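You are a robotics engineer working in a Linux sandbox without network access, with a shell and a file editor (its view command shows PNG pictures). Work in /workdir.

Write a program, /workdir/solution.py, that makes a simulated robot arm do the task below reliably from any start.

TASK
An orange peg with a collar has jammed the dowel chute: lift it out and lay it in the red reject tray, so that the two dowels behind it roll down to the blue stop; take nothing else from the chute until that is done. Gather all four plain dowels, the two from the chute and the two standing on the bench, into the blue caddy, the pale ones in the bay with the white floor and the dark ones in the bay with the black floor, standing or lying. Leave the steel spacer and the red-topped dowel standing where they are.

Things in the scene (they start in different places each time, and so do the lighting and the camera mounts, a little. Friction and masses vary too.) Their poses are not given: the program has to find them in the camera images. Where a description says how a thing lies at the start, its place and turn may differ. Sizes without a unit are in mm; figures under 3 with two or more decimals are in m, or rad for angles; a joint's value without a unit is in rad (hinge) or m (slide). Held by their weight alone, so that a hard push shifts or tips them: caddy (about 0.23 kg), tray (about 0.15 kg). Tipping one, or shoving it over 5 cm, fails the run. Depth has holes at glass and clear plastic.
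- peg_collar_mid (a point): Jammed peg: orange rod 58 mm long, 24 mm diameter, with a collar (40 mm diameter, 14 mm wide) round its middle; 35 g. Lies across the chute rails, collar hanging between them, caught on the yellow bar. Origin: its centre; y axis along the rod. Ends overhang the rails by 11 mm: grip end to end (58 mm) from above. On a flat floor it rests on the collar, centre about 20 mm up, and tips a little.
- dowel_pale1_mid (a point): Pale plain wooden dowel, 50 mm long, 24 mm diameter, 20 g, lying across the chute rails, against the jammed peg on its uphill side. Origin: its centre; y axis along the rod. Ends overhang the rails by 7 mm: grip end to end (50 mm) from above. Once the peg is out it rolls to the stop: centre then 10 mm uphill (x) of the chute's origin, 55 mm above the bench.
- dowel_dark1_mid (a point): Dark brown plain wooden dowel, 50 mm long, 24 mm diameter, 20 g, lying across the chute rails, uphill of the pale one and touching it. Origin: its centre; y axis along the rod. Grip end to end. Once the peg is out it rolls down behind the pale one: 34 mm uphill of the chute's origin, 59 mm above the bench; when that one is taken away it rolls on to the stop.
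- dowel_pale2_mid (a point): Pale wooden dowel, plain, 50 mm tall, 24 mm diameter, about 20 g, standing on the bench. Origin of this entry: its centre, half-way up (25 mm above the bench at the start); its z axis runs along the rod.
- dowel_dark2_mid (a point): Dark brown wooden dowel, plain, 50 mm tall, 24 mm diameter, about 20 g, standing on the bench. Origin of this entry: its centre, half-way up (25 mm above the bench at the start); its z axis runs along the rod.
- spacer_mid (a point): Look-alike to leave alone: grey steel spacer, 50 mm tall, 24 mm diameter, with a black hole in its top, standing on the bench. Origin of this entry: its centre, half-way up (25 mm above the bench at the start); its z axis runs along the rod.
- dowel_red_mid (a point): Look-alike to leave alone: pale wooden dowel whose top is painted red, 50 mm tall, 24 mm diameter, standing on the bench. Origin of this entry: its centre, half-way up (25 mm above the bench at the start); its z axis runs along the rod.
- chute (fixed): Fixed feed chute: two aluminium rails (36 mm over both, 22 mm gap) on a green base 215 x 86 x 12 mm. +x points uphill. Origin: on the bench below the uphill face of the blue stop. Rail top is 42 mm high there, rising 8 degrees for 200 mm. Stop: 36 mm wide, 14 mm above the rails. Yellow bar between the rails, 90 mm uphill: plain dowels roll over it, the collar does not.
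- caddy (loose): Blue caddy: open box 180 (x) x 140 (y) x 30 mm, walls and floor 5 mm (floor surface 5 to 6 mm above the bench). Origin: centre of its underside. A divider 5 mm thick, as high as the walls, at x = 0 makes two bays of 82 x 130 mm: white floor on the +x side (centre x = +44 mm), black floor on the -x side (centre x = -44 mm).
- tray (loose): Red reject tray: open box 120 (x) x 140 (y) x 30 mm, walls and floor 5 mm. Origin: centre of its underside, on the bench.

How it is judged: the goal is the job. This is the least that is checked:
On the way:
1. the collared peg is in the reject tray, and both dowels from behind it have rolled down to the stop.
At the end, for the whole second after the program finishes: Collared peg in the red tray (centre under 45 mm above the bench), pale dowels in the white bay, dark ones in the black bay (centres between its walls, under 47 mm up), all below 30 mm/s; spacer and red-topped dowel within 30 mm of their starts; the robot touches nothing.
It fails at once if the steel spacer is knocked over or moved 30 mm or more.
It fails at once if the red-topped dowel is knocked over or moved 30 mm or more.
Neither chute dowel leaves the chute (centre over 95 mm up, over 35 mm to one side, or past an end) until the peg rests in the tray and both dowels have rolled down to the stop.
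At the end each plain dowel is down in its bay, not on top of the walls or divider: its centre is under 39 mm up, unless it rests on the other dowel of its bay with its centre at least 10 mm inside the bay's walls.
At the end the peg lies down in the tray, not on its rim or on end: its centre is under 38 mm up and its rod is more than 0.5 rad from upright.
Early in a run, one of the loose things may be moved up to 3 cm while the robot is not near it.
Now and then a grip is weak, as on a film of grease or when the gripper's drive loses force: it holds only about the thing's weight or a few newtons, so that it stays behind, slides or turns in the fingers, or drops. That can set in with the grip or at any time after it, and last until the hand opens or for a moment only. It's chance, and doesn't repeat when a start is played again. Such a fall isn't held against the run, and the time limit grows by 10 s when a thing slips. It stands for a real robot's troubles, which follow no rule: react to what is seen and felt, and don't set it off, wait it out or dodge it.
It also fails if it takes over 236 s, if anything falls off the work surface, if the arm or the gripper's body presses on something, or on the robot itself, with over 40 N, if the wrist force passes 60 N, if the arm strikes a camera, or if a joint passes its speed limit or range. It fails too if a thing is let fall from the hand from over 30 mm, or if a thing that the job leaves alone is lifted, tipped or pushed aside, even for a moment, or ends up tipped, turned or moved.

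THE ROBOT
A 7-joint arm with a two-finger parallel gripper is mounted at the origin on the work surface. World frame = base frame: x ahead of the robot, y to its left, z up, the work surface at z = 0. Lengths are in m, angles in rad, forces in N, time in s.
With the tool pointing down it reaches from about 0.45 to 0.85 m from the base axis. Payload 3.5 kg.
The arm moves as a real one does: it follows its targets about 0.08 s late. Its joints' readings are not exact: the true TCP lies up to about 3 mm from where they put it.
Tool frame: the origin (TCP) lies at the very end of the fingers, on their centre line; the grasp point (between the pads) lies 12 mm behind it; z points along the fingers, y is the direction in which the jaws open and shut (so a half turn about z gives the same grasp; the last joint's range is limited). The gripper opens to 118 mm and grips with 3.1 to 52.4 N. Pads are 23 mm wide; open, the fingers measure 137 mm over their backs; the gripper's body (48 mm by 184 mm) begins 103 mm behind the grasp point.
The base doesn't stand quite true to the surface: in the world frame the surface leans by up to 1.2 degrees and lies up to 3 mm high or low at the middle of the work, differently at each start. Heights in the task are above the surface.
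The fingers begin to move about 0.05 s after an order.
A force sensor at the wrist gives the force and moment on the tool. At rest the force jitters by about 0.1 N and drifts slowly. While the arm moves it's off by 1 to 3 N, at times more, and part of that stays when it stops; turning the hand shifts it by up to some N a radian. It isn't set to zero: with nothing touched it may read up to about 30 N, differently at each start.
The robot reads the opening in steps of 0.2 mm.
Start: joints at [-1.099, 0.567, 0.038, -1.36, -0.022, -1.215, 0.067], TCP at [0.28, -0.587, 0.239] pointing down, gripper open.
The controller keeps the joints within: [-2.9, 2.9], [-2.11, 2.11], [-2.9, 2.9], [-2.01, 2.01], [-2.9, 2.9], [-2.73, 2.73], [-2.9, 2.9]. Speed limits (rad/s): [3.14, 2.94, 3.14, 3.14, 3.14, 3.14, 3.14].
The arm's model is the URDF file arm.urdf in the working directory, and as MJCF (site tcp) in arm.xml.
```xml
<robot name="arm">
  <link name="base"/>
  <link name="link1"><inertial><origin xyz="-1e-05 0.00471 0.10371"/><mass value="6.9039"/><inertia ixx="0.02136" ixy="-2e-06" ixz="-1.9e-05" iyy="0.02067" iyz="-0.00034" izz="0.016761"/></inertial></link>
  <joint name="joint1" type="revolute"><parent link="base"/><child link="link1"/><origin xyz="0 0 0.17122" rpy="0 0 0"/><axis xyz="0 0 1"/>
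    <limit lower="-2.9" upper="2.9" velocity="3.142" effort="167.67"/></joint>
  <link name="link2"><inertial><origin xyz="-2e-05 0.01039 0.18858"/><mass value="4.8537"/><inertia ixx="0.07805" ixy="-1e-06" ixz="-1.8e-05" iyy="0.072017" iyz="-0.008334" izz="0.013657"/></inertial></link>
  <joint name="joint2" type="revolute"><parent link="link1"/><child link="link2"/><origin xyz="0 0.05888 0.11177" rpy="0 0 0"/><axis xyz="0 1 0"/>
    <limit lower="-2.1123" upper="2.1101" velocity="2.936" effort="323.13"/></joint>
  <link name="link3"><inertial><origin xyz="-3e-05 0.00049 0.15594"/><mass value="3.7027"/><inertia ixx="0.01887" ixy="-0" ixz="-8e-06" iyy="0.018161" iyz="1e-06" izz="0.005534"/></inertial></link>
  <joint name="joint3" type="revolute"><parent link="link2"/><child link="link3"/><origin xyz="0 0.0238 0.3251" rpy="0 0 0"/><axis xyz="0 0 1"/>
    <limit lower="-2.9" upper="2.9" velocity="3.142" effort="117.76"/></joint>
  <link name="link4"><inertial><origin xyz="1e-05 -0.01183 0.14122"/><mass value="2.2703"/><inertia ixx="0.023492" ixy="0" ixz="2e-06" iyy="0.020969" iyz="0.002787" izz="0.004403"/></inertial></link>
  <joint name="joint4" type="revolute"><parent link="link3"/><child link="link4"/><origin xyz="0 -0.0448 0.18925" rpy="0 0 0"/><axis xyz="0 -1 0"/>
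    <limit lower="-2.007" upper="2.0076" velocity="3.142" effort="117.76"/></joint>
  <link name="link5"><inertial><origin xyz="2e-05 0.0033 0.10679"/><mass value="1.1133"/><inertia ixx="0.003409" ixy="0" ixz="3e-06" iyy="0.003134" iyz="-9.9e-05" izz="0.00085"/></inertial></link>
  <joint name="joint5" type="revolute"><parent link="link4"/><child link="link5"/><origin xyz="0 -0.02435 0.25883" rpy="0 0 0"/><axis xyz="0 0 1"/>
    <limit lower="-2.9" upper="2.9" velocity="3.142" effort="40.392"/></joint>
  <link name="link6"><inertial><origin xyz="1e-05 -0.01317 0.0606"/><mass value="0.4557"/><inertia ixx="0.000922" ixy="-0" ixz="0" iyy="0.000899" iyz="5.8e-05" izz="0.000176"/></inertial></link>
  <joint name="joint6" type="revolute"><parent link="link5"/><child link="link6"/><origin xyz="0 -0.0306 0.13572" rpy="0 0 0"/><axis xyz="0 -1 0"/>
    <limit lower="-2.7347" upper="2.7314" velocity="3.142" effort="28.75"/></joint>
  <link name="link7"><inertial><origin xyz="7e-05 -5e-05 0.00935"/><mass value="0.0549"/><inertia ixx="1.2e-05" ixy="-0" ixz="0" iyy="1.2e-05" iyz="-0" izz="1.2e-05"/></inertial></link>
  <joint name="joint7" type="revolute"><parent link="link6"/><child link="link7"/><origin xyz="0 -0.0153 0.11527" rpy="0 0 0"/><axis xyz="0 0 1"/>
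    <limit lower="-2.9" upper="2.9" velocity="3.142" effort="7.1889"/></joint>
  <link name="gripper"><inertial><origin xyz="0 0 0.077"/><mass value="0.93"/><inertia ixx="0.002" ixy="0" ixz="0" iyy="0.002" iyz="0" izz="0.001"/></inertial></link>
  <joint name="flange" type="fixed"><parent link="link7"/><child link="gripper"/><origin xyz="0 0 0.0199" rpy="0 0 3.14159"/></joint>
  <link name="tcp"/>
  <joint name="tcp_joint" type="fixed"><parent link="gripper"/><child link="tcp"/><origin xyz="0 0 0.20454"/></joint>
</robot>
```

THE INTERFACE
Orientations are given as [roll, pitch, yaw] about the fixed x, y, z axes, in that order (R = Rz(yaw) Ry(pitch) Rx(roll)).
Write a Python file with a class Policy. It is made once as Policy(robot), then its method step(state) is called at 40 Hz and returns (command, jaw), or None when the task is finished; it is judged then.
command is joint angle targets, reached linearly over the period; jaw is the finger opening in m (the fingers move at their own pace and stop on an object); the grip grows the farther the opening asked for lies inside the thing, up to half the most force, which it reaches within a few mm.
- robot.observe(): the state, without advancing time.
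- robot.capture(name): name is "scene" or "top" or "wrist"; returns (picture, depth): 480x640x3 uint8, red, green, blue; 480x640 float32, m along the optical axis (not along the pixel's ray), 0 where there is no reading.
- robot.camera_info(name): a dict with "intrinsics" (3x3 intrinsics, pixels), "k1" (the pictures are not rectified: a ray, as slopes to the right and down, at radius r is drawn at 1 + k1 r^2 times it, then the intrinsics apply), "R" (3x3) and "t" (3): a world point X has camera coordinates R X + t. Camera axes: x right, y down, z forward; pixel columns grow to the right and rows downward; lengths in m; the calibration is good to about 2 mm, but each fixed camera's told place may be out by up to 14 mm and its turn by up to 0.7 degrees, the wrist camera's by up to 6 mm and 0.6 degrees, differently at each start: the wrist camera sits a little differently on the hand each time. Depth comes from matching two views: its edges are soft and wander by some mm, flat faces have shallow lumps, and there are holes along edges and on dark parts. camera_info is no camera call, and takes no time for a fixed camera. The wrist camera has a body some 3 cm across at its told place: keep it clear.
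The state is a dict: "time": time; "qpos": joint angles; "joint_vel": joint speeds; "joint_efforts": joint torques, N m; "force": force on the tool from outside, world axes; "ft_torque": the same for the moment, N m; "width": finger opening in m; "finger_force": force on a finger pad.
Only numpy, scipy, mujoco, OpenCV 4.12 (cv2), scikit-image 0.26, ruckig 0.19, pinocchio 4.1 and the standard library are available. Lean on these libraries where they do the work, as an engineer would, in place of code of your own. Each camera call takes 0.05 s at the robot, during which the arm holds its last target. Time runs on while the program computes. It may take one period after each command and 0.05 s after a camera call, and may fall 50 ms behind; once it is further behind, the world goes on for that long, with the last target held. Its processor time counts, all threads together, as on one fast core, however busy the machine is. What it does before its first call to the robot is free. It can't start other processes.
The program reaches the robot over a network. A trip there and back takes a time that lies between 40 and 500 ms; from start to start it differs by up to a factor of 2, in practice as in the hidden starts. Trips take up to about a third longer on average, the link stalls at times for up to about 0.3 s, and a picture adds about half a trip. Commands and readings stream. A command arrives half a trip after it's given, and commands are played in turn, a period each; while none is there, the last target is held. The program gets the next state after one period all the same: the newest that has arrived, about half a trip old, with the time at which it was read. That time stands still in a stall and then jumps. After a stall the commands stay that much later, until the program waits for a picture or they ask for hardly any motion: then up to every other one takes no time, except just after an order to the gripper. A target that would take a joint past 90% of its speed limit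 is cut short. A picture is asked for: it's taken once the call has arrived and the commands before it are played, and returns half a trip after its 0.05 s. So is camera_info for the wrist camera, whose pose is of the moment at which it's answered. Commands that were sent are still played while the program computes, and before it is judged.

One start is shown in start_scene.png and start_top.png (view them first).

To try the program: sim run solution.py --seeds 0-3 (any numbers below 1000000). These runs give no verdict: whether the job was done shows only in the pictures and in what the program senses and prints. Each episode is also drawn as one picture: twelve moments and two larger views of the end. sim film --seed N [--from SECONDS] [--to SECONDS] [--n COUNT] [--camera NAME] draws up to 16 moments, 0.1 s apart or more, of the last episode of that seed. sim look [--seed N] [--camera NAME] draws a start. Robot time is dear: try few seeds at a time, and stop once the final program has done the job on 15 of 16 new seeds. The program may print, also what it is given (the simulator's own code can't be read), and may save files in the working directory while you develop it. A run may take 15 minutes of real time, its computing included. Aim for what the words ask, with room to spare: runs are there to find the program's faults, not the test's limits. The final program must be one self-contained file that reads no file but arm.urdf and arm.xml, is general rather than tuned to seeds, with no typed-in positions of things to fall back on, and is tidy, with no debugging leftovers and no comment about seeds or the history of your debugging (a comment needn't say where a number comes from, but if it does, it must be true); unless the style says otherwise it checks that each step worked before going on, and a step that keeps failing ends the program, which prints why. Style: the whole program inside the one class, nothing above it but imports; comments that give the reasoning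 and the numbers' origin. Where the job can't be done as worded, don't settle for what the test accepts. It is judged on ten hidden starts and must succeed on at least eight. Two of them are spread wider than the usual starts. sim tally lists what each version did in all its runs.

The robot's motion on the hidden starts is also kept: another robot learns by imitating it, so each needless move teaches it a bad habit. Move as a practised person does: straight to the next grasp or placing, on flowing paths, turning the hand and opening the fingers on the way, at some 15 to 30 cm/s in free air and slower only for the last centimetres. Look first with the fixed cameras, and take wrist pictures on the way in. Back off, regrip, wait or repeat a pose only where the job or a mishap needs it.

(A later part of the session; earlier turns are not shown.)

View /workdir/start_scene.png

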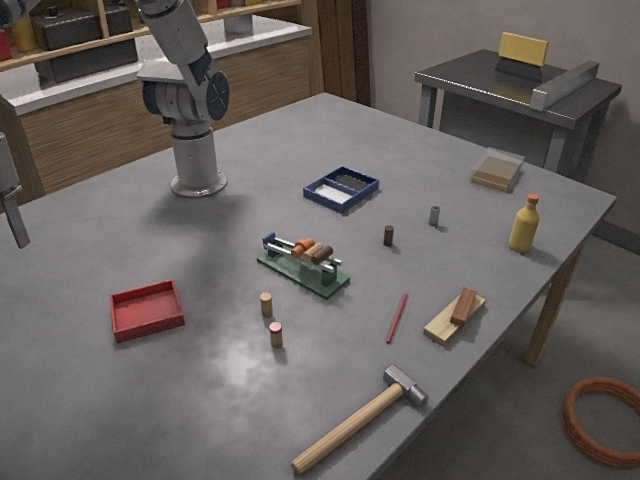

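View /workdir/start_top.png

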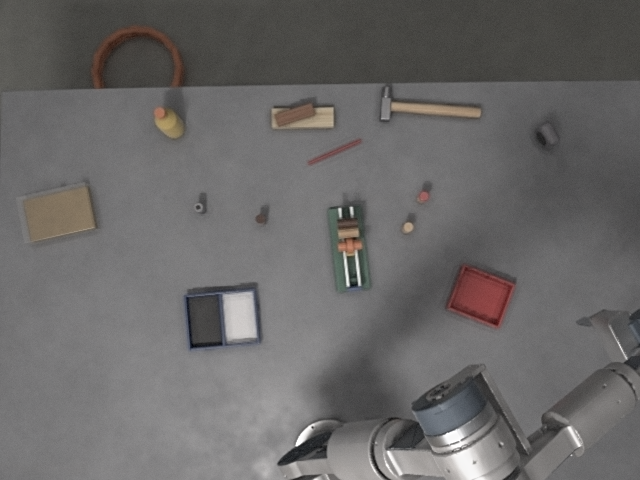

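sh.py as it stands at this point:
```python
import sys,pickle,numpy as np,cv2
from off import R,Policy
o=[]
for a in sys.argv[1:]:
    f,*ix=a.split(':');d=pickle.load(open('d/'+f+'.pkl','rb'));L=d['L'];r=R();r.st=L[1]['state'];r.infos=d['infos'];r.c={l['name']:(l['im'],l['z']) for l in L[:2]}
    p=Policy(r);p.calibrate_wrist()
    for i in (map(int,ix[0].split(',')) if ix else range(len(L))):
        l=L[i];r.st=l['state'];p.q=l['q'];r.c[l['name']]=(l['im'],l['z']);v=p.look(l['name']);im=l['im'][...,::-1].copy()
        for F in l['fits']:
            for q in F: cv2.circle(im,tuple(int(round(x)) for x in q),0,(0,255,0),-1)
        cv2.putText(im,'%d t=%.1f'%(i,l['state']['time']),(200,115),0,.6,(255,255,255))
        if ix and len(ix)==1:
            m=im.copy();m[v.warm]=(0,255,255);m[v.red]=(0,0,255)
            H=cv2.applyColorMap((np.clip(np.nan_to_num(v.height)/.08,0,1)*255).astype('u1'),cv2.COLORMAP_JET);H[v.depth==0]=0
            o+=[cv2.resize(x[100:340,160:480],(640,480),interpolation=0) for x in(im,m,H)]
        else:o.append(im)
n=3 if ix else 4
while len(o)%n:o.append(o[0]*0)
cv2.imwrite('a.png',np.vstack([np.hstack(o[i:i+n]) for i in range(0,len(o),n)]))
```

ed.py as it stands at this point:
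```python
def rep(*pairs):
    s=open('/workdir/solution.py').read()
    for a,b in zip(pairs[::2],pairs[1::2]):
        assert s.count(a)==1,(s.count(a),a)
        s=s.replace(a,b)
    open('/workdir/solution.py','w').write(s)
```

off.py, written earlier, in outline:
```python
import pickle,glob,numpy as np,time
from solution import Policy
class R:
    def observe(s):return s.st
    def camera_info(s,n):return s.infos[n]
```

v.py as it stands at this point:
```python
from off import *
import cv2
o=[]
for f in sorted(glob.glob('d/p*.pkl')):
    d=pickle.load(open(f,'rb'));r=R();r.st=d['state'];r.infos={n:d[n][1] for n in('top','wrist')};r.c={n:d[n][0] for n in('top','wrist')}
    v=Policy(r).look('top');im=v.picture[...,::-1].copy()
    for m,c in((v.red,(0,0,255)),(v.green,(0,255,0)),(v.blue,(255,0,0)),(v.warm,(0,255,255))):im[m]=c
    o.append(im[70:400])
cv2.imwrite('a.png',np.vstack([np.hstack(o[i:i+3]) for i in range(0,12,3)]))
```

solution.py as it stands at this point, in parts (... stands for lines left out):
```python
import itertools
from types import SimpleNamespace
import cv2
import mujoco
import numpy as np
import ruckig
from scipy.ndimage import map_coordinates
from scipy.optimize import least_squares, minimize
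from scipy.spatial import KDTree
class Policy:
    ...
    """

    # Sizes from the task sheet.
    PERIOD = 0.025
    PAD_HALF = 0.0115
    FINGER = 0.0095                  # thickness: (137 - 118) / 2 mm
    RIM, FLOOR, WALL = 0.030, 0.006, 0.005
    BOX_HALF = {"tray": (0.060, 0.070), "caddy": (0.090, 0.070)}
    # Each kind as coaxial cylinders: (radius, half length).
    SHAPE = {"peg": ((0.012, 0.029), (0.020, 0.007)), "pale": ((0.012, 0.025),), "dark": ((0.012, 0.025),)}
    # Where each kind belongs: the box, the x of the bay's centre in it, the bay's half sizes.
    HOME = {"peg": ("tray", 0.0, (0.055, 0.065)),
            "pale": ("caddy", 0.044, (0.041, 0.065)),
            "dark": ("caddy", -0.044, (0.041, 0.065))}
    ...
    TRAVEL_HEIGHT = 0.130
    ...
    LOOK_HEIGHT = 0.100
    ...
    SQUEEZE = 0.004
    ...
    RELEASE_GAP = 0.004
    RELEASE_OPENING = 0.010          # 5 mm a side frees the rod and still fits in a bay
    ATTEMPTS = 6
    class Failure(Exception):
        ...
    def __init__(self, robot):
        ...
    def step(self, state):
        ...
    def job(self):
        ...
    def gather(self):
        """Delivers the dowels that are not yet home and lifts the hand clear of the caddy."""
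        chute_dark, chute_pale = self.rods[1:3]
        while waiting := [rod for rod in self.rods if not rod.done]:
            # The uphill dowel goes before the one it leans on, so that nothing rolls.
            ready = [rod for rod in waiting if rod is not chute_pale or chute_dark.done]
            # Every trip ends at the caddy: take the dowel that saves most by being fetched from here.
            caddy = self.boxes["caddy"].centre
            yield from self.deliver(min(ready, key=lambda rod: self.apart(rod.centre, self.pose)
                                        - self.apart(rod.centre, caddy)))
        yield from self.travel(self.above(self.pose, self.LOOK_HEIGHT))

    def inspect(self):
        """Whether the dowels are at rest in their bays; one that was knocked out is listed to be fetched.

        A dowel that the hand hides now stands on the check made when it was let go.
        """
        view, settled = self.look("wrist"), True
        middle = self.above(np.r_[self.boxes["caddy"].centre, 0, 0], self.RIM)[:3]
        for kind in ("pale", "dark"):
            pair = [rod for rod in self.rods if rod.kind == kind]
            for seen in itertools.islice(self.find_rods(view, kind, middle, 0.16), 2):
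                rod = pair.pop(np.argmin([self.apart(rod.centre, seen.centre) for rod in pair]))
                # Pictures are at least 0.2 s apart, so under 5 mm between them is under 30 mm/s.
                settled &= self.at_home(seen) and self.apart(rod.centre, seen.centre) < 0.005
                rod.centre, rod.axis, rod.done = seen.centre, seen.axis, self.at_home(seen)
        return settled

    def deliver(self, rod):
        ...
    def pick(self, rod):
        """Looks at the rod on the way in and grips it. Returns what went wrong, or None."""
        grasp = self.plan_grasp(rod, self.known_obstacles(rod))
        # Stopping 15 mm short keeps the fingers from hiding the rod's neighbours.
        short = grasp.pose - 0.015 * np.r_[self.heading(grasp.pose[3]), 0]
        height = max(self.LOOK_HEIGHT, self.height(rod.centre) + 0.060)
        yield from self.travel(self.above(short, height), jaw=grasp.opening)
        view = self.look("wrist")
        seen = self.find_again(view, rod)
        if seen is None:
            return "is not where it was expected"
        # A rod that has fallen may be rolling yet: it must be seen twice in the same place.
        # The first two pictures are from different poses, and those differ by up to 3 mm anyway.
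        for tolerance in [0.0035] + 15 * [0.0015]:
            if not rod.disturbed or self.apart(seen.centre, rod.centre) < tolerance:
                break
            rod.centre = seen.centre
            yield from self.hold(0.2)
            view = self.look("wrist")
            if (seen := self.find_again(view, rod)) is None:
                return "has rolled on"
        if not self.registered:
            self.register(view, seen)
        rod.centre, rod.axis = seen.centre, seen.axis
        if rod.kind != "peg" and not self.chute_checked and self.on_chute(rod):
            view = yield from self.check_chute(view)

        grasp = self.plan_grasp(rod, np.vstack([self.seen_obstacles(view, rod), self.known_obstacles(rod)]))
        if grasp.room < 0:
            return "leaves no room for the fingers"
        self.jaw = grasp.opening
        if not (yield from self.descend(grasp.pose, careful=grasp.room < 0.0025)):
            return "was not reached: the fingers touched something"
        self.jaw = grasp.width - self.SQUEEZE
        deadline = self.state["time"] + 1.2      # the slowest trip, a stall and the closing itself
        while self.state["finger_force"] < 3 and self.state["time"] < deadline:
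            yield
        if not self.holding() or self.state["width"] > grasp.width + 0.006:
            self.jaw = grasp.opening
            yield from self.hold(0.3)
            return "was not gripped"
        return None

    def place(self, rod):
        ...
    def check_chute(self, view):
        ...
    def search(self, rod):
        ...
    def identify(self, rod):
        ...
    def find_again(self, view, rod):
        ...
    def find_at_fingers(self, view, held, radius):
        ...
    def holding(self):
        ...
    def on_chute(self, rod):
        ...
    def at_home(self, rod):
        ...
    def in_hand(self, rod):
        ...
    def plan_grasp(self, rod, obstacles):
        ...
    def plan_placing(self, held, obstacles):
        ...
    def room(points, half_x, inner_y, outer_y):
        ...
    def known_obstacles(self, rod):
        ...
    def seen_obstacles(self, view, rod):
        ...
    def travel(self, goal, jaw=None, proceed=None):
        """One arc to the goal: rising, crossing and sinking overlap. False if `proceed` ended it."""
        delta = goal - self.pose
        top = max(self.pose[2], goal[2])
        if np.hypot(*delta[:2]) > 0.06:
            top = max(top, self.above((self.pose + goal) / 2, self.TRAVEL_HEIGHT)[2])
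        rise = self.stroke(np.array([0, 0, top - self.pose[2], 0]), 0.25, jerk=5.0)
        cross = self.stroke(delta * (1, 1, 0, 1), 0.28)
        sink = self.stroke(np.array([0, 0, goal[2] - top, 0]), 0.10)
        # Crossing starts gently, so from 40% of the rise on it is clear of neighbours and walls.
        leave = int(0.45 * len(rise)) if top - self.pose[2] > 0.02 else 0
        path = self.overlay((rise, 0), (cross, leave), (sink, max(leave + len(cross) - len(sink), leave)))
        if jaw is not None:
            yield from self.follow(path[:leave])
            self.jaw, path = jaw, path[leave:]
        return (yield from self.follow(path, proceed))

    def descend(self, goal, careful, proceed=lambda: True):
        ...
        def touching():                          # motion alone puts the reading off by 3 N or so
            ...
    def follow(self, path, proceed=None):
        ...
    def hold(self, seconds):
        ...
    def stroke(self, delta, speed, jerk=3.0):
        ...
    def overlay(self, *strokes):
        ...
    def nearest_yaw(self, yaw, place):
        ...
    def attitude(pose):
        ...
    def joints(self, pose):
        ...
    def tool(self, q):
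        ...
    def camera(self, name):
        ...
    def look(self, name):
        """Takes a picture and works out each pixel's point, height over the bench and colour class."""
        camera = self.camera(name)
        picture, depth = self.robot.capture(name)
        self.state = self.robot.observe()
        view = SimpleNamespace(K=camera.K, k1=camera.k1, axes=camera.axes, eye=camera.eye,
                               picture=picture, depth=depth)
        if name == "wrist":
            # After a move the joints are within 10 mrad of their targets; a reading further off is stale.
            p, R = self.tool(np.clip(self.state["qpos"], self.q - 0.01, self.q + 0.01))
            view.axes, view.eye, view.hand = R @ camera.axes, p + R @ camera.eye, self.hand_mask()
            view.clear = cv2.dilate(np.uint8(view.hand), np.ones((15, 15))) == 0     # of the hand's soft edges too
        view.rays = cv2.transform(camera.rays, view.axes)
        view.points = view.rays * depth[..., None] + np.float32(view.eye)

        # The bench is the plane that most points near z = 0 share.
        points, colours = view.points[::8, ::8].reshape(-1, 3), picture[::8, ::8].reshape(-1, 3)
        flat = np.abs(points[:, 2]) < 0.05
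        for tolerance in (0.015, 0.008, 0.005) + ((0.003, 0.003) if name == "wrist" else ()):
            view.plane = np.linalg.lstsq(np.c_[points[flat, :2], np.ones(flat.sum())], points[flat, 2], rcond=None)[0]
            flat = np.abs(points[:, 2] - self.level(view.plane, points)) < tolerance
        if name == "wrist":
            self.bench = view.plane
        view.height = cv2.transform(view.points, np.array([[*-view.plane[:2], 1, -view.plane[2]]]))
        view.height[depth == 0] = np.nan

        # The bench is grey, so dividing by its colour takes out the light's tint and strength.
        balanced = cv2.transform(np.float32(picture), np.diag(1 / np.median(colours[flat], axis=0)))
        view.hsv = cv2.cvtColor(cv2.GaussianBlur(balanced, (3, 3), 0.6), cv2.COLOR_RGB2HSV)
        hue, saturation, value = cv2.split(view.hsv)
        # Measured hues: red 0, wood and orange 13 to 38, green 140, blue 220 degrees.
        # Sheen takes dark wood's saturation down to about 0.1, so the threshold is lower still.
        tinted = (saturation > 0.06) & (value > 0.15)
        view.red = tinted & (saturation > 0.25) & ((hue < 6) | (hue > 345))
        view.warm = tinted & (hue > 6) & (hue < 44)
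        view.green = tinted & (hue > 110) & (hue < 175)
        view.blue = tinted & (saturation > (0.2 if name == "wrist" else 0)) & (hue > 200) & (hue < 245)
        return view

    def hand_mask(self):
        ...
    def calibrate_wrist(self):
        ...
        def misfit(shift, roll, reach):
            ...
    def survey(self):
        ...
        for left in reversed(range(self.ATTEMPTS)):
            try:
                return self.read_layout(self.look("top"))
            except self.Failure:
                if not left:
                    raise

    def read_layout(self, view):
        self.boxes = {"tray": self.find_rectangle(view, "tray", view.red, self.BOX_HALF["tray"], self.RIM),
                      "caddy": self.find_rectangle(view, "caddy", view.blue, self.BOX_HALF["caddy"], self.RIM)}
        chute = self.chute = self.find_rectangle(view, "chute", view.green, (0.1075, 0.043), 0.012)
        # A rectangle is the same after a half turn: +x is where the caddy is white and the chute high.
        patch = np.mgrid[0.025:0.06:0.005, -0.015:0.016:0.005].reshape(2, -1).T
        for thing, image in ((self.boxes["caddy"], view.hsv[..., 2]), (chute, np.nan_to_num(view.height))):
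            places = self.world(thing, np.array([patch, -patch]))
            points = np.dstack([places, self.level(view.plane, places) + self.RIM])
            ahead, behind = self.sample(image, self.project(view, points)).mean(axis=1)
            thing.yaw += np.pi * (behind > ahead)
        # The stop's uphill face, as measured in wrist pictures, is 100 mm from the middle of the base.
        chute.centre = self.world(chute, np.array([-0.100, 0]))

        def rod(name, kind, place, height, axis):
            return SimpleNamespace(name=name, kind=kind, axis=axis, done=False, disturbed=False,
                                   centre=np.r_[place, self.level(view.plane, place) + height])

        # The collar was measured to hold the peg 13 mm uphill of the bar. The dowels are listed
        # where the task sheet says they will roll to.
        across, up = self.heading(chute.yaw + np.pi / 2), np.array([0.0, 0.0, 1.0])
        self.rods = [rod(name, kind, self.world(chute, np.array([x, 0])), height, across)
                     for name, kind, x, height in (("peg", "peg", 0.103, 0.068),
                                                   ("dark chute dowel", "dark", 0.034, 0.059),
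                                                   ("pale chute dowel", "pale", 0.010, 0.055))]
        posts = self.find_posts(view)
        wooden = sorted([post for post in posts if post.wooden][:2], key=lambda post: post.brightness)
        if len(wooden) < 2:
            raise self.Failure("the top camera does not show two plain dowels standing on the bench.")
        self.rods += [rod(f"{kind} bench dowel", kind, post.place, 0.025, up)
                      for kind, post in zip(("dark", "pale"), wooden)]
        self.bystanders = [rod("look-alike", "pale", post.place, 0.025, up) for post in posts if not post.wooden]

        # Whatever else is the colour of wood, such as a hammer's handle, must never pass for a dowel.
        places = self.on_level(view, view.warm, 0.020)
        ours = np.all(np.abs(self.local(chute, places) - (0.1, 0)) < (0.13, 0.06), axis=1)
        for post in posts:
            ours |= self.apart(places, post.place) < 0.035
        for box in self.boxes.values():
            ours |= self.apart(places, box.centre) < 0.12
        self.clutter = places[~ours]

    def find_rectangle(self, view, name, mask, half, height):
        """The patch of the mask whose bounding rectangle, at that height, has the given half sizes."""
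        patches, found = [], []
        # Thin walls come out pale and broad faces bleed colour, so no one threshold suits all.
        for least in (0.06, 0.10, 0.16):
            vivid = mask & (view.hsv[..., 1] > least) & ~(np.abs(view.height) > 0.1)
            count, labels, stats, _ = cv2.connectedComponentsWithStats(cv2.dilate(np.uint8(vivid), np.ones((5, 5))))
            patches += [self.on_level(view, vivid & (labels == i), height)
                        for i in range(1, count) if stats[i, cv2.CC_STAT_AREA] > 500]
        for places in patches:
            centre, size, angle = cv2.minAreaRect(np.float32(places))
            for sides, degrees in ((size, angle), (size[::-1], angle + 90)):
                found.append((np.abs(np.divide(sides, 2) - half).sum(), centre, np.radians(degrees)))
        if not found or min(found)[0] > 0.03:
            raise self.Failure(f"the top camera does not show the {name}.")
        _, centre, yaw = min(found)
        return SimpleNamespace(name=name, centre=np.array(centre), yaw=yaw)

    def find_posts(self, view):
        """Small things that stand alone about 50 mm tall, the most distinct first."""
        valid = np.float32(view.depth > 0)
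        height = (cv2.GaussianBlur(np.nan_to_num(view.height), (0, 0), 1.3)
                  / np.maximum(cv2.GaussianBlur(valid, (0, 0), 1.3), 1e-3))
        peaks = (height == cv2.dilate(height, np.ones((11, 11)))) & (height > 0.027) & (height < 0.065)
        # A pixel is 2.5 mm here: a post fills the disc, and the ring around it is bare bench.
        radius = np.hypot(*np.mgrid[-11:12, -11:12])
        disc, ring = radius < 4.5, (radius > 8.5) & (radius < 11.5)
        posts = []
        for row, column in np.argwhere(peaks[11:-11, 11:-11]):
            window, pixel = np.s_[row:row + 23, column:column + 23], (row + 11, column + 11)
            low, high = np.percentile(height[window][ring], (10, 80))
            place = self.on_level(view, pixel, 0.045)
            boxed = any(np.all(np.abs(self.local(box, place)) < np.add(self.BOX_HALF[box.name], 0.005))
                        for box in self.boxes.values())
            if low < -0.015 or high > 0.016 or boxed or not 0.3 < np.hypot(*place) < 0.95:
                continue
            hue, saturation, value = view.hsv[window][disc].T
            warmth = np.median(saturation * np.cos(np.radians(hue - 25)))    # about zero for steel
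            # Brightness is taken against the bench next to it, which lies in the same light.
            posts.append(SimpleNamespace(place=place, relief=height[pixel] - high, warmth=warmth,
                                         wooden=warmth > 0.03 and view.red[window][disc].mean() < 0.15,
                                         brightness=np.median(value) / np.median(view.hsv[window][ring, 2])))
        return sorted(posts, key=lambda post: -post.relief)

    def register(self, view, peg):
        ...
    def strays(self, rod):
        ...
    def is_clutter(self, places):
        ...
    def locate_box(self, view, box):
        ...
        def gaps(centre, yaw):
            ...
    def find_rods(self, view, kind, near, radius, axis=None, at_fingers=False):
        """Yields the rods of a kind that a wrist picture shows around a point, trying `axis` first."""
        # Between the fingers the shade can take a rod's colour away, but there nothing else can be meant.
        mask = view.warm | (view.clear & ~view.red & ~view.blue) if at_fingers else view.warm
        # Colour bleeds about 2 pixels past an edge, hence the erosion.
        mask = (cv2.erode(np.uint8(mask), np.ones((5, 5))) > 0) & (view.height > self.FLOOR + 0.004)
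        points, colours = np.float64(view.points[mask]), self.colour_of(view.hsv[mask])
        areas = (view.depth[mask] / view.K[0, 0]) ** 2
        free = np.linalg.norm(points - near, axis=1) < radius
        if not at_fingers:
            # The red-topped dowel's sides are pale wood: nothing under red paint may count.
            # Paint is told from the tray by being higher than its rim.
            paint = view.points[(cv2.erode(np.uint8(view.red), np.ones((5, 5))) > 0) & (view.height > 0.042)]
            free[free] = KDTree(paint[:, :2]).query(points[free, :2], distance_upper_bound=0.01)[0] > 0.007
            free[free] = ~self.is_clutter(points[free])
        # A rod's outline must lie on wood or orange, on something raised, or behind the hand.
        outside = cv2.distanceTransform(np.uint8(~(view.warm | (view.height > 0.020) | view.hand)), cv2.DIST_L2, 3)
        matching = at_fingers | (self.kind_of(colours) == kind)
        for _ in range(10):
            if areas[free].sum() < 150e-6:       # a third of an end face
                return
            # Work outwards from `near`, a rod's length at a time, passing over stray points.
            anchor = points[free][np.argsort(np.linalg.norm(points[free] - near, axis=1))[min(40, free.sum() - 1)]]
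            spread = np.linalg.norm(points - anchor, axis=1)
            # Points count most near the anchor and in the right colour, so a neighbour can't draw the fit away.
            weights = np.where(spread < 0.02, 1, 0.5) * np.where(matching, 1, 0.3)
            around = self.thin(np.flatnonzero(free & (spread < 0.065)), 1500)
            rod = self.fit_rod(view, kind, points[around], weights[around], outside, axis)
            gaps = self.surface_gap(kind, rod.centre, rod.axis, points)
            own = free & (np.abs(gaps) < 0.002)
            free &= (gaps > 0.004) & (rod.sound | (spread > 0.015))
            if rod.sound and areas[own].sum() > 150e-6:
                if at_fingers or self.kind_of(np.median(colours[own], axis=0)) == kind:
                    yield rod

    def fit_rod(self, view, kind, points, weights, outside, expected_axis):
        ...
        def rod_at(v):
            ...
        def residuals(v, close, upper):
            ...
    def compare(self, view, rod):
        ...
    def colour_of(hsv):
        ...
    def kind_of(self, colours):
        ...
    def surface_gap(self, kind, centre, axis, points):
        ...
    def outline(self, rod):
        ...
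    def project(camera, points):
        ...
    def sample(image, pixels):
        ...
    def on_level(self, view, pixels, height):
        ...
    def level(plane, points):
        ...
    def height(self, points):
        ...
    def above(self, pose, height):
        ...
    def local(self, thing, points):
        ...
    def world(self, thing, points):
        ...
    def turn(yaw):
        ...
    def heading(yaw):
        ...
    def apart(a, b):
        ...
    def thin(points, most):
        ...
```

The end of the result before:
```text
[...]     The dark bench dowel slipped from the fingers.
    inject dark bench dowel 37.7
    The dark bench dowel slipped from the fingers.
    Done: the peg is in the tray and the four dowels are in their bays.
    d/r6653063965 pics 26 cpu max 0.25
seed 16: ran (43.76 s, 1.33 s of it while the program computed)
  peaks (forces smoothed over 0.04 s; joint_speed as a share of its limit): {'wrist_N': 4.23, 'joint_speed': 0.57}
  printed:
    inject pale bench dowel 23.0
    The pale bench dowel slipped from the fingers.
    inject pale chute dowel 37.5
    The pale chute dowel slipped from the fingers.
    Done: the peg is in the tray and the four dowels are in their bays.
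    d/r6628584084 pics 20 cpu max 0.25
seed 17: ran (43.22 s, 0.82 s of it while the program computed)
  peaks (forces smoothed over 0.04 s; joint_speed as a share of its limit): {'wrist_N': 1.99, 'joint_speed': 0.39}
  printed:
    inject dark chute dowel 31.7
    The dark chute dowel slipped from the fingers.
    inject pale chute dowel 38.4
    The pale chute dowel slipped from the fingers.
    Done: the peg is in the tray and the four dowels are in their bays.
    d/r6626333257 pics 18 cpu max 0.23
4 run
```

```bash
cd /workdir; grep -A3 -E " 0.25 " d/r66*.txt | cut -c1-150; grep -c reject d/r66*.txt; python3 sh.py r6635853341:-1: r6653063965:-1: r6628584084:-1: r6626333257:-1: r6082010113:-1:
```

View /workdir/a.png

```text
d/r6626333257.txt:33.7   rod dark 0.25 off [  6.9  35.2 -12.9] h 16.6 az 0.02 Q [ 997.9    0.  1023.6] chute  box [-22.4  34. ]
d/r6626333257.txt:33.7   rod dark 0.25 off [ 39.7 -40.1  -0.8] h 29.8 az 1.00 Q [582.3  19.5 648.8] chute  box [-44.8 -45.1]
d/r6626333257.txt-33.7 grasp pale chute dowel [522.9  31.7  49.8  -2.4] [ 0.  0. -7.] w 0.05 0.07 room 1000.0
d/r6626333257.txt-35.5   rod pale 0.075 off [-1.6 -1.7  0.9] h 55.3 az 0.02 Q [ 957.     0.  1001.7] chute [9.6 0.5] box [ -47.7 -219. ]
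d/r6626333257.txt-35.5 grasp pale chute dowel [521.4  30.   50.6  -1.3] [ 0.  0. -7.] w 0.05 0.07 room 10.5
--
d/r6626333257.txt:40.4   rod pale 0.25 off [-23.9 -19.1 -13.8] h 16.4 az 0.02 Q [ 971.3    0.8 1027.7] chute  box [12.5 16.6]
d/r6626333257.txt:40.4   rod pale 0.25 off [ 59.  -38.4  -1.9] h 28.7 az -0.63 Q [919.1   0.6 975.3] chute  box [ 64.  -51.2]
d/r6626333257.txt-41.5   rod pale 0.16 off [  0.5  20.1 -13. ] h 16.7 az 0.01 Q [ 964.5    0.  1006.2] chute  box [13.1 15.1]
d/r6626333257.txt-41.5   rod pale 0.16 off [82.6  1.1 -0.9] h 29.1 az 0.62 Q [947.    0.  976.1] chute  box [ 64.3 -51.9]
d/r6626333257.txt-41.5   rod dark 0.16 off [-39.    9.4 -13. ] h 16.9 az -0.01 Q [880.4   0.7 987.8] chute  box [-24.   32.1]
--
d/r6628584084.txt:24.6   rod pale 0.25 off [-65.9 -59.3 -11.9] h 17.0 az 0.02 Q [ 649.9    0.  1014.9] chute  box [36.6 46.5]
d/r6628584084.txt-24.6 grasp dark chute dowel [589.9  65.2  54.9  -2.5] [ 6.  -0.3 -7. ] w 0.05 0.07 room 6.5
d/r6628584084.txt-26.4   rod dark 0.075 off [-1.   1.3 -2.3] h 59.2 az -0.00 Q [ 957.     0.6 1012.4] chute [33.   1.2] box [ 129.5 -233.9]
d/r6628584084.txt-26.4   rod dark 0.06 off [ 0.1  0.  -0.1] h 59.1 az -0.00 Q [ 956.5    2.8 1011.9] chute [33.   1.3] box [ 129.5 -233.9]
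--
d/r6628584084.txt:39.5   rod pale 0.25 off [-17.5  19.3 -13.3] h 16.5 az -0.01 Q [ 982.8    0.  1027.5] chute  box [ 65.7 -11. ]
d/r6628584084.txt:39.5   rod pale 0.25 off [-52.7 -32.6 -12.2] h 17.0 az -0.03 Q [ 776.7    0.  1041.7] chute  box [45.2 48.2]
d/r6628584084.txt-40.7   rod pale 0.16 off [-58.8  -9.3 -12.4] h 17.0 az 0.02 Q [ 840.7   66.9 1049.5] chute  box [27.7 52.7]
d/r6628584084.txt-40.7   rod pale 0.16 off [-29.7  58.7 -13.1] h 16.7 az -0.00 Q [1009.1    0.  1035.5] chute  box [ 64.8 -11.3]
d/r6628584084.txt-40.7   rod dark 0.16 off [ 11.3 -53.1 -12.9] h 17.1 az -0.01 Q [1047.4    0.  1080.2] chute  box [-49.3  22.8]
--
d/r6635853341.txt:17.6   rod pale 0.25 off [ 7.4 39.  24.8] h 55.0 az 0.00 Q [ 926.1    0.  1027.4] chute [8.8 2.2] box [-137.3 -134.3]
d/r6635853341.txt-17.6   reject [ 576.1 -168.8   -0.3] [393.6   4.6 910.2]
d/r6635853341.txt:20.3   rod pale 0.25 off [ -4.4   6.1 -18.6] h 11.4 az -0.01 Q [ 991.8    0.  1027.4] chute  box [-404.7 -252.2]
d/r6635853341.txt-20.3 grasp pale bench dowel [ 587.9 -174.3    9.7   24.3] [ 0.  0. -7.] w 0.05 0.07 room 9.2
d/r6635853341.txt-21.7   rod pale 0.075 off [-2.6 -0.6 -1.7] h 11.7 az 0.00 Q [ 968.3    0.  1019.4] chute  box [-405.9 -249.8]
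d/r6635853341.txt-21.7 grasp pale bench dowel [ 585.3 -175.     8.    22.5] [ 0.  0. -7.] w 0.05 0.07 room 8.9
--
d/r6635853341.txt:35.7   rod dark 0.25 off [-29.9  19.5 -13.4] h 16.9 az 0.00 Q [ 706.2    0.8 1017.3] chute  box [-27.9  -5. ]
d/r6635853341.txt-35.7 grasp dark chute dowel [559.2 113.2  53.7   6.8] [ 6.   0.7 -7. ] w 0.05 0.07 room 6.5
d/r6635853341.txt-37.5   rod dark 0.075 off [-1.2  3.4 -1.4] h 58.6 az 0.00 Q [ 986.4    0.  1021.5] chute [33.2  3.5] box [-125.4 -159.2]
d/r6635853341.txt-37.5   rod dark 0.06 off [ 0.2  0.2 -0. ] h 58.6 az 0.00 Q [ 996.     0.  1027.7] chute [33.4  3.6] box [-125.2 -159.3]
--
d/r6653063965.txt:16.2   rod pale 0.25 off [  5.6 -40.   -6.1] h 24.8 az 1.00 Q [572.4   0.  603.3] chute  box [ 703.5 -272.5]
d/r6653063965.txt-16.2 grasp pale bench dowel [ 532.5 -348.9   13.9   -6.1] [ 0.  0. -4.] w 0.024 0.044 room 83.6
d/r6653063965.txt-17.3   rod pale 0.075 off [ 1.6 -0.4  2. ] h 24.9 az 1.00 Q [521.7   1.  549. ] chute  box [ 704.7 -271.3]
d/r6653063965.txt-17.3 grasp pale bench dowel [ 534.2 -349.2   15.9   -6.1] [ 0.  0. -4.] w 0.024 0.044 room 85.2
--
d/r6653063965.txt:32.3   rod dark 0.25 off [ 75.1 -51.8  26.8] h 58.3 az 0.01 Q [1022.2    0.  1071.5] chute [31.8 -1.5] box [288.7   9.5]
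d/r6653063965.txt:32.3   rod dark 0.25 off [  61.8 -140.3  -20.9] h 11.5 az -0.01 Q [ 986.6    0.9 1073.2] chute  box [355.1 -50.6]
d/r6653063965.txt-32.3 grasp dark bench dowel [500.9  42.3   4.    5.7] [ 0.  0. -7.] w 0.024 0.044 room 32.7
d/r6653063965.txt-33.9   rod dark 0.075 off [ 3.4  3.2 -0.2] h 11.4 az -0.01 Q [1006.4    0.  1040.6] chute  box [354.3 -46. ]
d/r6653063965.txt-34.4   rod dark 0.075 off [-1.1 -1.2  0.7] h 11.6 az -0.02 Q [ 986.1    0.  1031.1] chute  box [354.7 -47.6]
--
d/r6653063965.txt:39.1   rod dark 0.25 off [  23.9 -121.5  -21. ] h 11.6 az 0.01 Q [ 944.4   10.5 1070.7] chute  box [179.3 -77.7]
d/r6653063965.txt-39.1 grasp dark bench dowel [381.1 173.6   7.2 -32.6] [ 0.   0.  -6.4] w 0.024 0.044 room 66.3
d/r6653063965.txt-40.7   rod dark 0.075 off [ 0.9  1.1 -1.4] h 11.4 az 0.02 Q [ 982.     0.  1039.8] chute  box [178.9 -76.3]
d/r6653063965.txt-40.7 grasp dark bench dowel [382.  174.7   5.9 -32. ] [ 0.   0.  -6.3] w 0.024 0.044 room 64.9
d/r6626333257.txt:0
d/r6628584084.txt:0
d/r6635853341.txt:1
d/r6653063965.txt:2
```

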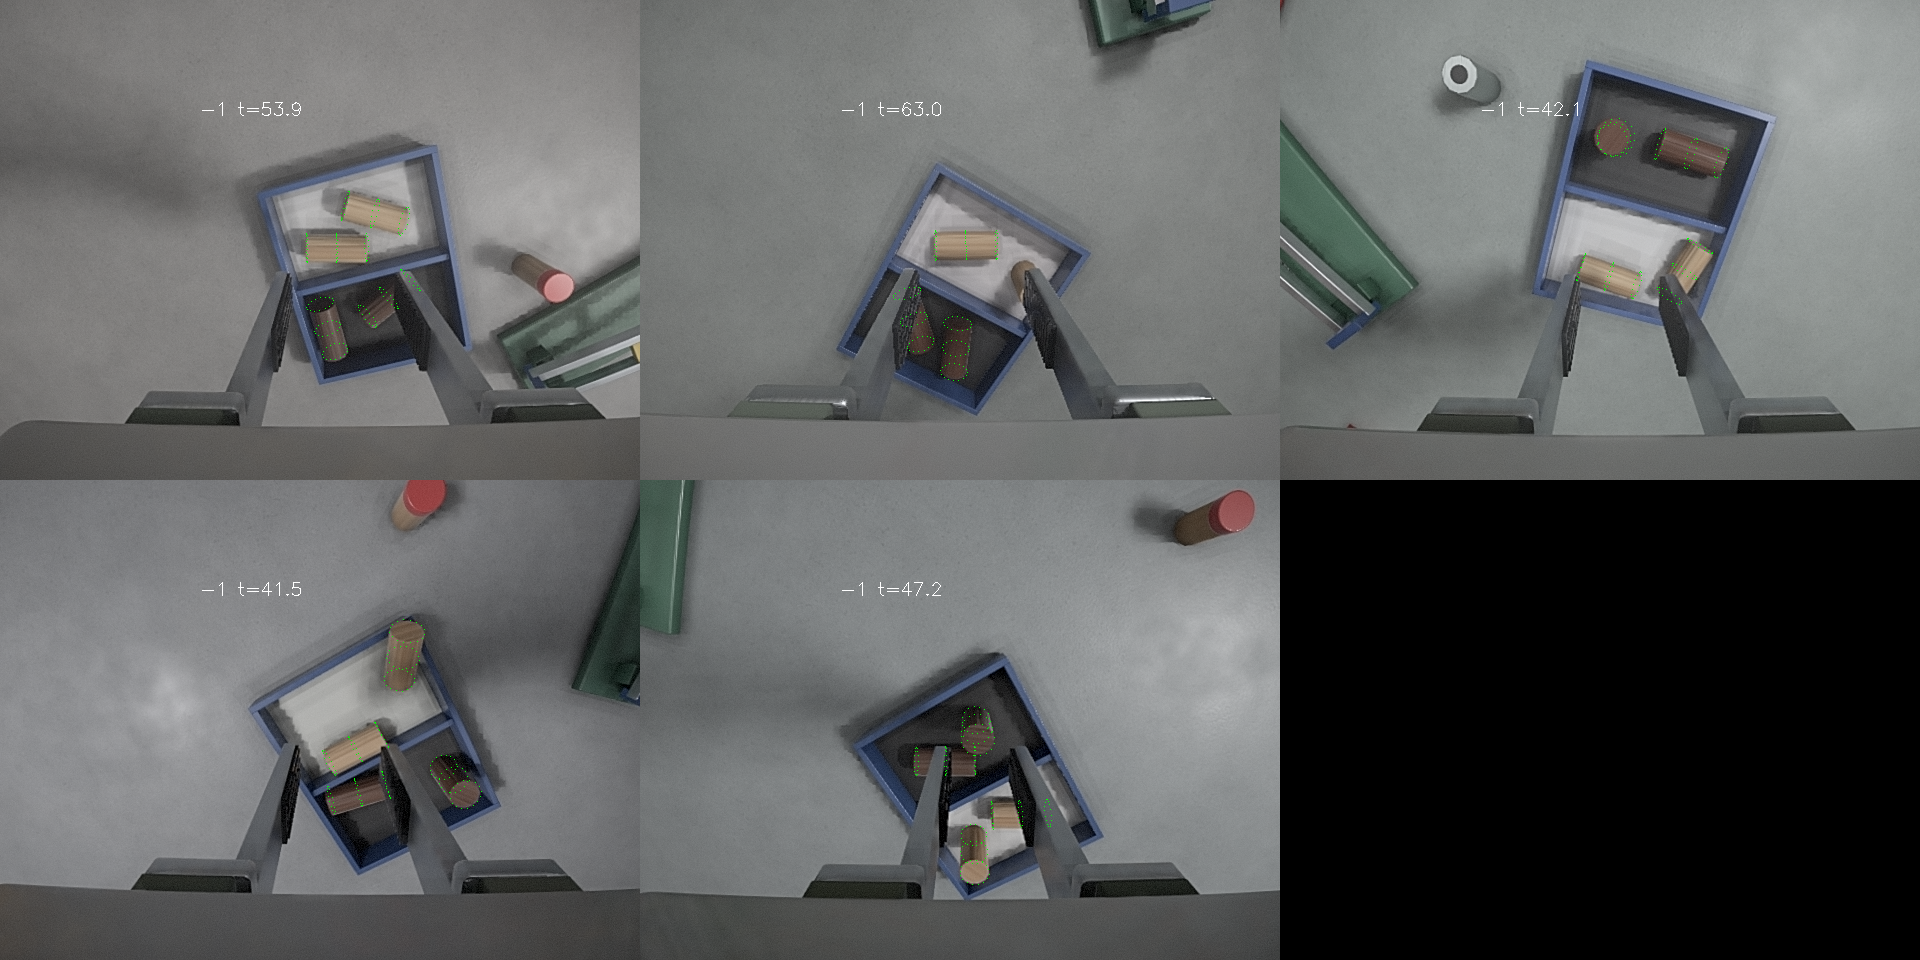

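```bash
cd /workdir; python3 - <<'E'
from ed import rep
s=open('solution.py').read()
a=s.index('    def read_layout(');b=s.index("        # The stop's uphill face")
s=s[:a]+'''    def read_layout(self, view):
        chute = self.chute = self.find_rectangle(view, "chute")
        if chute is None:
            raise self.Failure("the top camera does not show the chute.")
        self.boxes = {name: self.find_rectangle(view, name) or self.find_from_side(name) for name in ("tray", "caddy")}
'''+s[b:]
a=s.index('    def find_rectangle(');b=s.index("    def find_posts(")
s=s[:a]+'''    def find_rectangle(self, view, name):
        """The pose of the tray, the caddy or the chute's base: the patch of its colour and size, or None."""
        mask = {"tray": view.red, "caddy": view.blue, "chute": view.green}[name] & ~(np.abs(view.height) > 0.1)
        found = []
        # Thin walls come out pale and broad faces bleed colour, so no one threshold suits all.
        for least in (0.06, 0.10, 0.16, 0.25):
            vivid = mask & (view.hsv[..., 1] > least)
            count, labels, stats, _ = cv2.connectedComponentsWithStats(cv2.dilate(np.uint8(vivid), np.ones((5, 5))))
            for i in 1 + np.flatnonzero(stats[1:, cv2.CC_STAT_AREA] > 400):
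                patch = vivid & (labels == i)
                # From above the outline is that of the top face; from the side only depth gives it.
                places = (self.on_level(view, patch, 0.012 if name == "chute" else self.RIM) if view.name == "top"
                          else view.points[patch & (view.height > 0.008), :2])
                centre, size, angle = cv2.minAreaRect(np.float32(places))
                for sides, degrees in ((size, angle), (size[::-1], angle + 90)):
                    found.append((np.abs(np.divide(sides, 2) - self.HALF[name]).sum(), centre, np.radians(degrees)))
        if not found or min(found)[0] > 0.02:
            return None
        thing = SimpleNamespace(name=name, centre=np.array(min(found)[1]), yaw=min(found)[2])
        # A rectangle is the same after a half turn: +x is where the caddy is white and the chute high.
        patch = np.mgrid[0.025:0.06:0.005, -0.015:0.016:0.005].reshape(2, -1).T
        places = self.world(thing, np.array([patch, -patch]))
        pixels = self.project(view, np.dstack([places, self.level(view.plane, places) + self.FLOOR]))
        ahead, behind = self.sample(np.nan_to_num(view.height) if name == "chute" else view.hsv[..., 2], pixels)
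        thing.yaw += np.pi * (behind.mean() > ahead.mean())
        return thing

    def find_from_side(self, name):
        """A box that the parked arm hides from above, placed by its offset from the chute in the scene picture."""
        view = self.look("scene")
        box, chute = self.find_rectangle(view, name), self.find_rectangle(view, "chute")
        if box is None:
            raise self.Failure(f"neither fixed camera shows the {name}.")
        if chute is not None:
            box.centre += self.chute.centre - chute.centre
        return box

'''+s[b:]
s=s.replace('BOX_HALF','HALF').replace("            count, labels, stats, _ = cv2.connectedComponentsWithStats(cv2.dilate","            _, labels, stats, _ = cv2.connectedComponentsWithStats(cv2.dilate")
open('solution.py','w').write(s)
rep('"caddy": (0.090, 0.070)}','"caddy": (0.090, 0.070), "chute": (0.1075, 0.043)}',
'view = SimpleNamespace(K=','view = SimpleNamespace(name=name, K=',
'(saturation > 0.25) & ((hue','(saturation > 0.15) & ((hue',
'''            # Paint is told from the tray by being higher than its rim.
            paint = view.points[(cv2.erode(np.uint8(view.red), np.ones((5, 5))) > 0) & (view.height > 0.042)]
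''','''            # Paint is higher than the tray's rim, and brighter than dark wood in a reddish shade.
            bright_red = cv2.erode(np.uint8(view.red & (view.hsv[..., 2] > 0.6)), np.ones((5, 5))) > 0
            paint = view.points[bright_red & view.clear & (view.height > 0.042)]
''',
'view.red[window][disc].mean() < 0.15','view.red[window][disc].mean() < 0.3','(10, 80))','(10, 65))',
'relief=height[pixel] - high, warmth=warmth,','relief=height[pixel] - high,',
'''self.state["time"] < deadline:
''','''self.state["time"] < deadline:
            if self.state["width"] < grasp.width + 0.002:    # at the rod: 0.2 s shows whether they stop
                deadline = min(deadline, self.state["time"] + 0.2)
''',
'''        yield from self.travel(self.above(self.pose, self.LOOK_HEIGHT))
''','''        if self.height(self.pose[:3]) < self.LOOK_HEIGHT - 0.02:
            yield from self.travel(self.above(self.pose, self.LOOK_HEIGHT))
''','''bays.")
                return
''','''bays.")
                return
            yield from self.hold(0.3)
''',
'''                # Pictures are at least 0.2 s apart, so under 5 mm between them is under 30 mm/s.
                settled &= self.at_home(seen) and self.apart(rod.centre, seen.centre) < 0.005
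''','''                # Pictures are at least 0.4 s apart, so a roll of 6 mm is at most half the 30 mm/s allowed.
                rolled = np.linalg.norm(np.cross(seen.centre - rod.centre, seen.axis))
                settled &= self.at_home(seen) and rolled < 0.006
''',
'from 40% of the rise on','from about 40% of the rise on')
E
sed -i 's/BOX_HALF/HALF/' devtail.py
cat > v.py <<'E'
from off import *
for f in sorted(glob.glob('d/p*.pkl')):
    d=pickle.load(open(f,'rb'));r=R();r.st=d['state'];r.infos={n:d[n][1] for n in('top','scene')};r.c={n:d[n][0] for n in('top','scene')}
    p=Policy(r);v=p.look('top');p.chute=p.find_rectangle(v,'chute');o=[]
    for n in('tray','caddy'):
        a=p.find_rectangle(v,n)
        try:b=p.find_from_side(n);o.append(np.r_[(a.centre-b.centre)*1000,(np.degrees(a.yaw-b.yaw)+90)%360-90])
        except p.Failure:o.append('none')
    print(*o,p.find_rectangle(p.look('scene'),'chute') is not None)
for f in sorted(glob.glob('d/r5[34]*.pkl')+glob.glob('d/r6[06]*.pkl')):
    d=pickle.load(open(f,'rb'));L=d['L'];r=R();r.st=L[1]['state'];r.infos=d['infos'];r.c={l['name']:(l['im'],l['z']) for l in L[:2]}
    p=Policy(r);p.survey();print([(int(q.wooden),round(float(q.relief)*1000),round(float(q.brightness),2)) for q in p.find_posts(p.look('top'))])
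E
python3 v.py
```

```text
none [  8.3 -10.9   1.1] True
none [10.9 -6.7 -0.4] True
none [ 3.5 -2.3 -2.8] True
none [ 30.7 -18.2  -3.7] True
none [  5.5 -10.8   0.2] True
none [  6.5 -15.2  -0.6] True
[ 5.  -2.3 88. ] [14.6 -7.8  0. ] True
none [13.9 -6.6  1.2] True
none none True
[ 10.6 -14.6 -89.9] [  8.8 -14.9  -0.3] True
none [ 6.5 -7.5  2.2] True
[ 9.6 -9.3 91.8] [ 11.8 -19.3   0.4] True
[(1, 41, 0.68), (0, 41, 1.16), (0, 39, 1.33), (1, 34, 1.61)]
[(0, 38, 1.22), (1, 38, 0.65), (1, 37, 1.46), (0, 37, 0.82), (1, 24, 1.01), (0, 12, 1.46)]
[(1, 41, 0.68), (0, 41, 1.16), (0, 39, 1.33), (1, 34, 1.61)]
[(0, 43, 0.95), (0, 43, 1.06), (1, 40, 1.21), (1, 39, 0.68), (0, 14, 1.02), (1, 14, 1.3)]
[(0, 43, 1.09), (1, 38, 0.71), (0, 37, 0.99), (1, 37, 1.53)]
[(0, 40, 1.08), (0, 40, 1.16), (1, 39, 1.32), (1, 36, 0.76), (1, 15, 1.39), (0, 13, 1.25)]
[(0, 41, 1.17), (1, 40, 1.38), (1, 39, 0.75), (0, 36, 1.05)]
[(1, 40, 0.71), (1, 40, 1.28), (0, 39, 1.12), (0, 36, 1.02), (0, 22, 1.18), (1, 18, 1.54), (1, 17, 1.06), (1, 14, 1.51), (1, 13, 1.32)]
[(0, 42, 1.18), (0, 41, 0.89), (1, 41, 0.72), (1, 38, 1.41), (0, 23, 1.14), (1, 17, 1.05), (0, 17, 1.39), (1, 15, 1.27)]
[(1, 41, 0.68), (0, 41, 1.16), (0, 39, 1.33), (1, 34, 1.61)]
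[(0, 41, 1.11), (0, 41, 1.06), (1, 41, 0.65), (1, 40, 1.34), (0, 20, 0.95), (1, 16, 1.5)]
[(0, 42, 1.14), (0, 42, 1.09), (1, 39, 1.32), (1, 39, 0.69), (0, 20, 0.88), (0, 19, 1.08)]
[(1, 42, 0.64), (0, 41, 1.05), (0, 39, 0.93), (1, 37, 1.25)]
[(1, 40, 1.44), (1, 39, 0.75), (0, 37, 1.02), (0, 37, 0.92), (1, 15, 1.5), (1, 12, 1.34)]
[(1, 43, 0.69), (0, 43, 1.13), (0, 39, 0.79), (1, 37, 1.22), (1, 15, 1.5)]
[(0, 43, 1.14), (0, 40, 1.42), (1, 40, 1.24), (1, 37, 0.77)]
[(1, 41, 0.75), (0, 40, 1.1), (0, 37, 0.9), (1, 36, 1.26), (0, 18, 1.08), (1, 17, 1.43), (1, 17, 1.44)]
[(0, 41, 0.93), (0, 40, 1.14), (1, 38, 1.1), (1, 33, 0.7), (1, 20, 1.25)]
[(0, 41, 1.24), (1, 40, 0.7), (1, 40, 1.17), (0, 40, 0.92)]
[(0, 45, 1.23), (0, 42, 1.14), (1, 41, 1.23), (1, 41, 0.67)]
```

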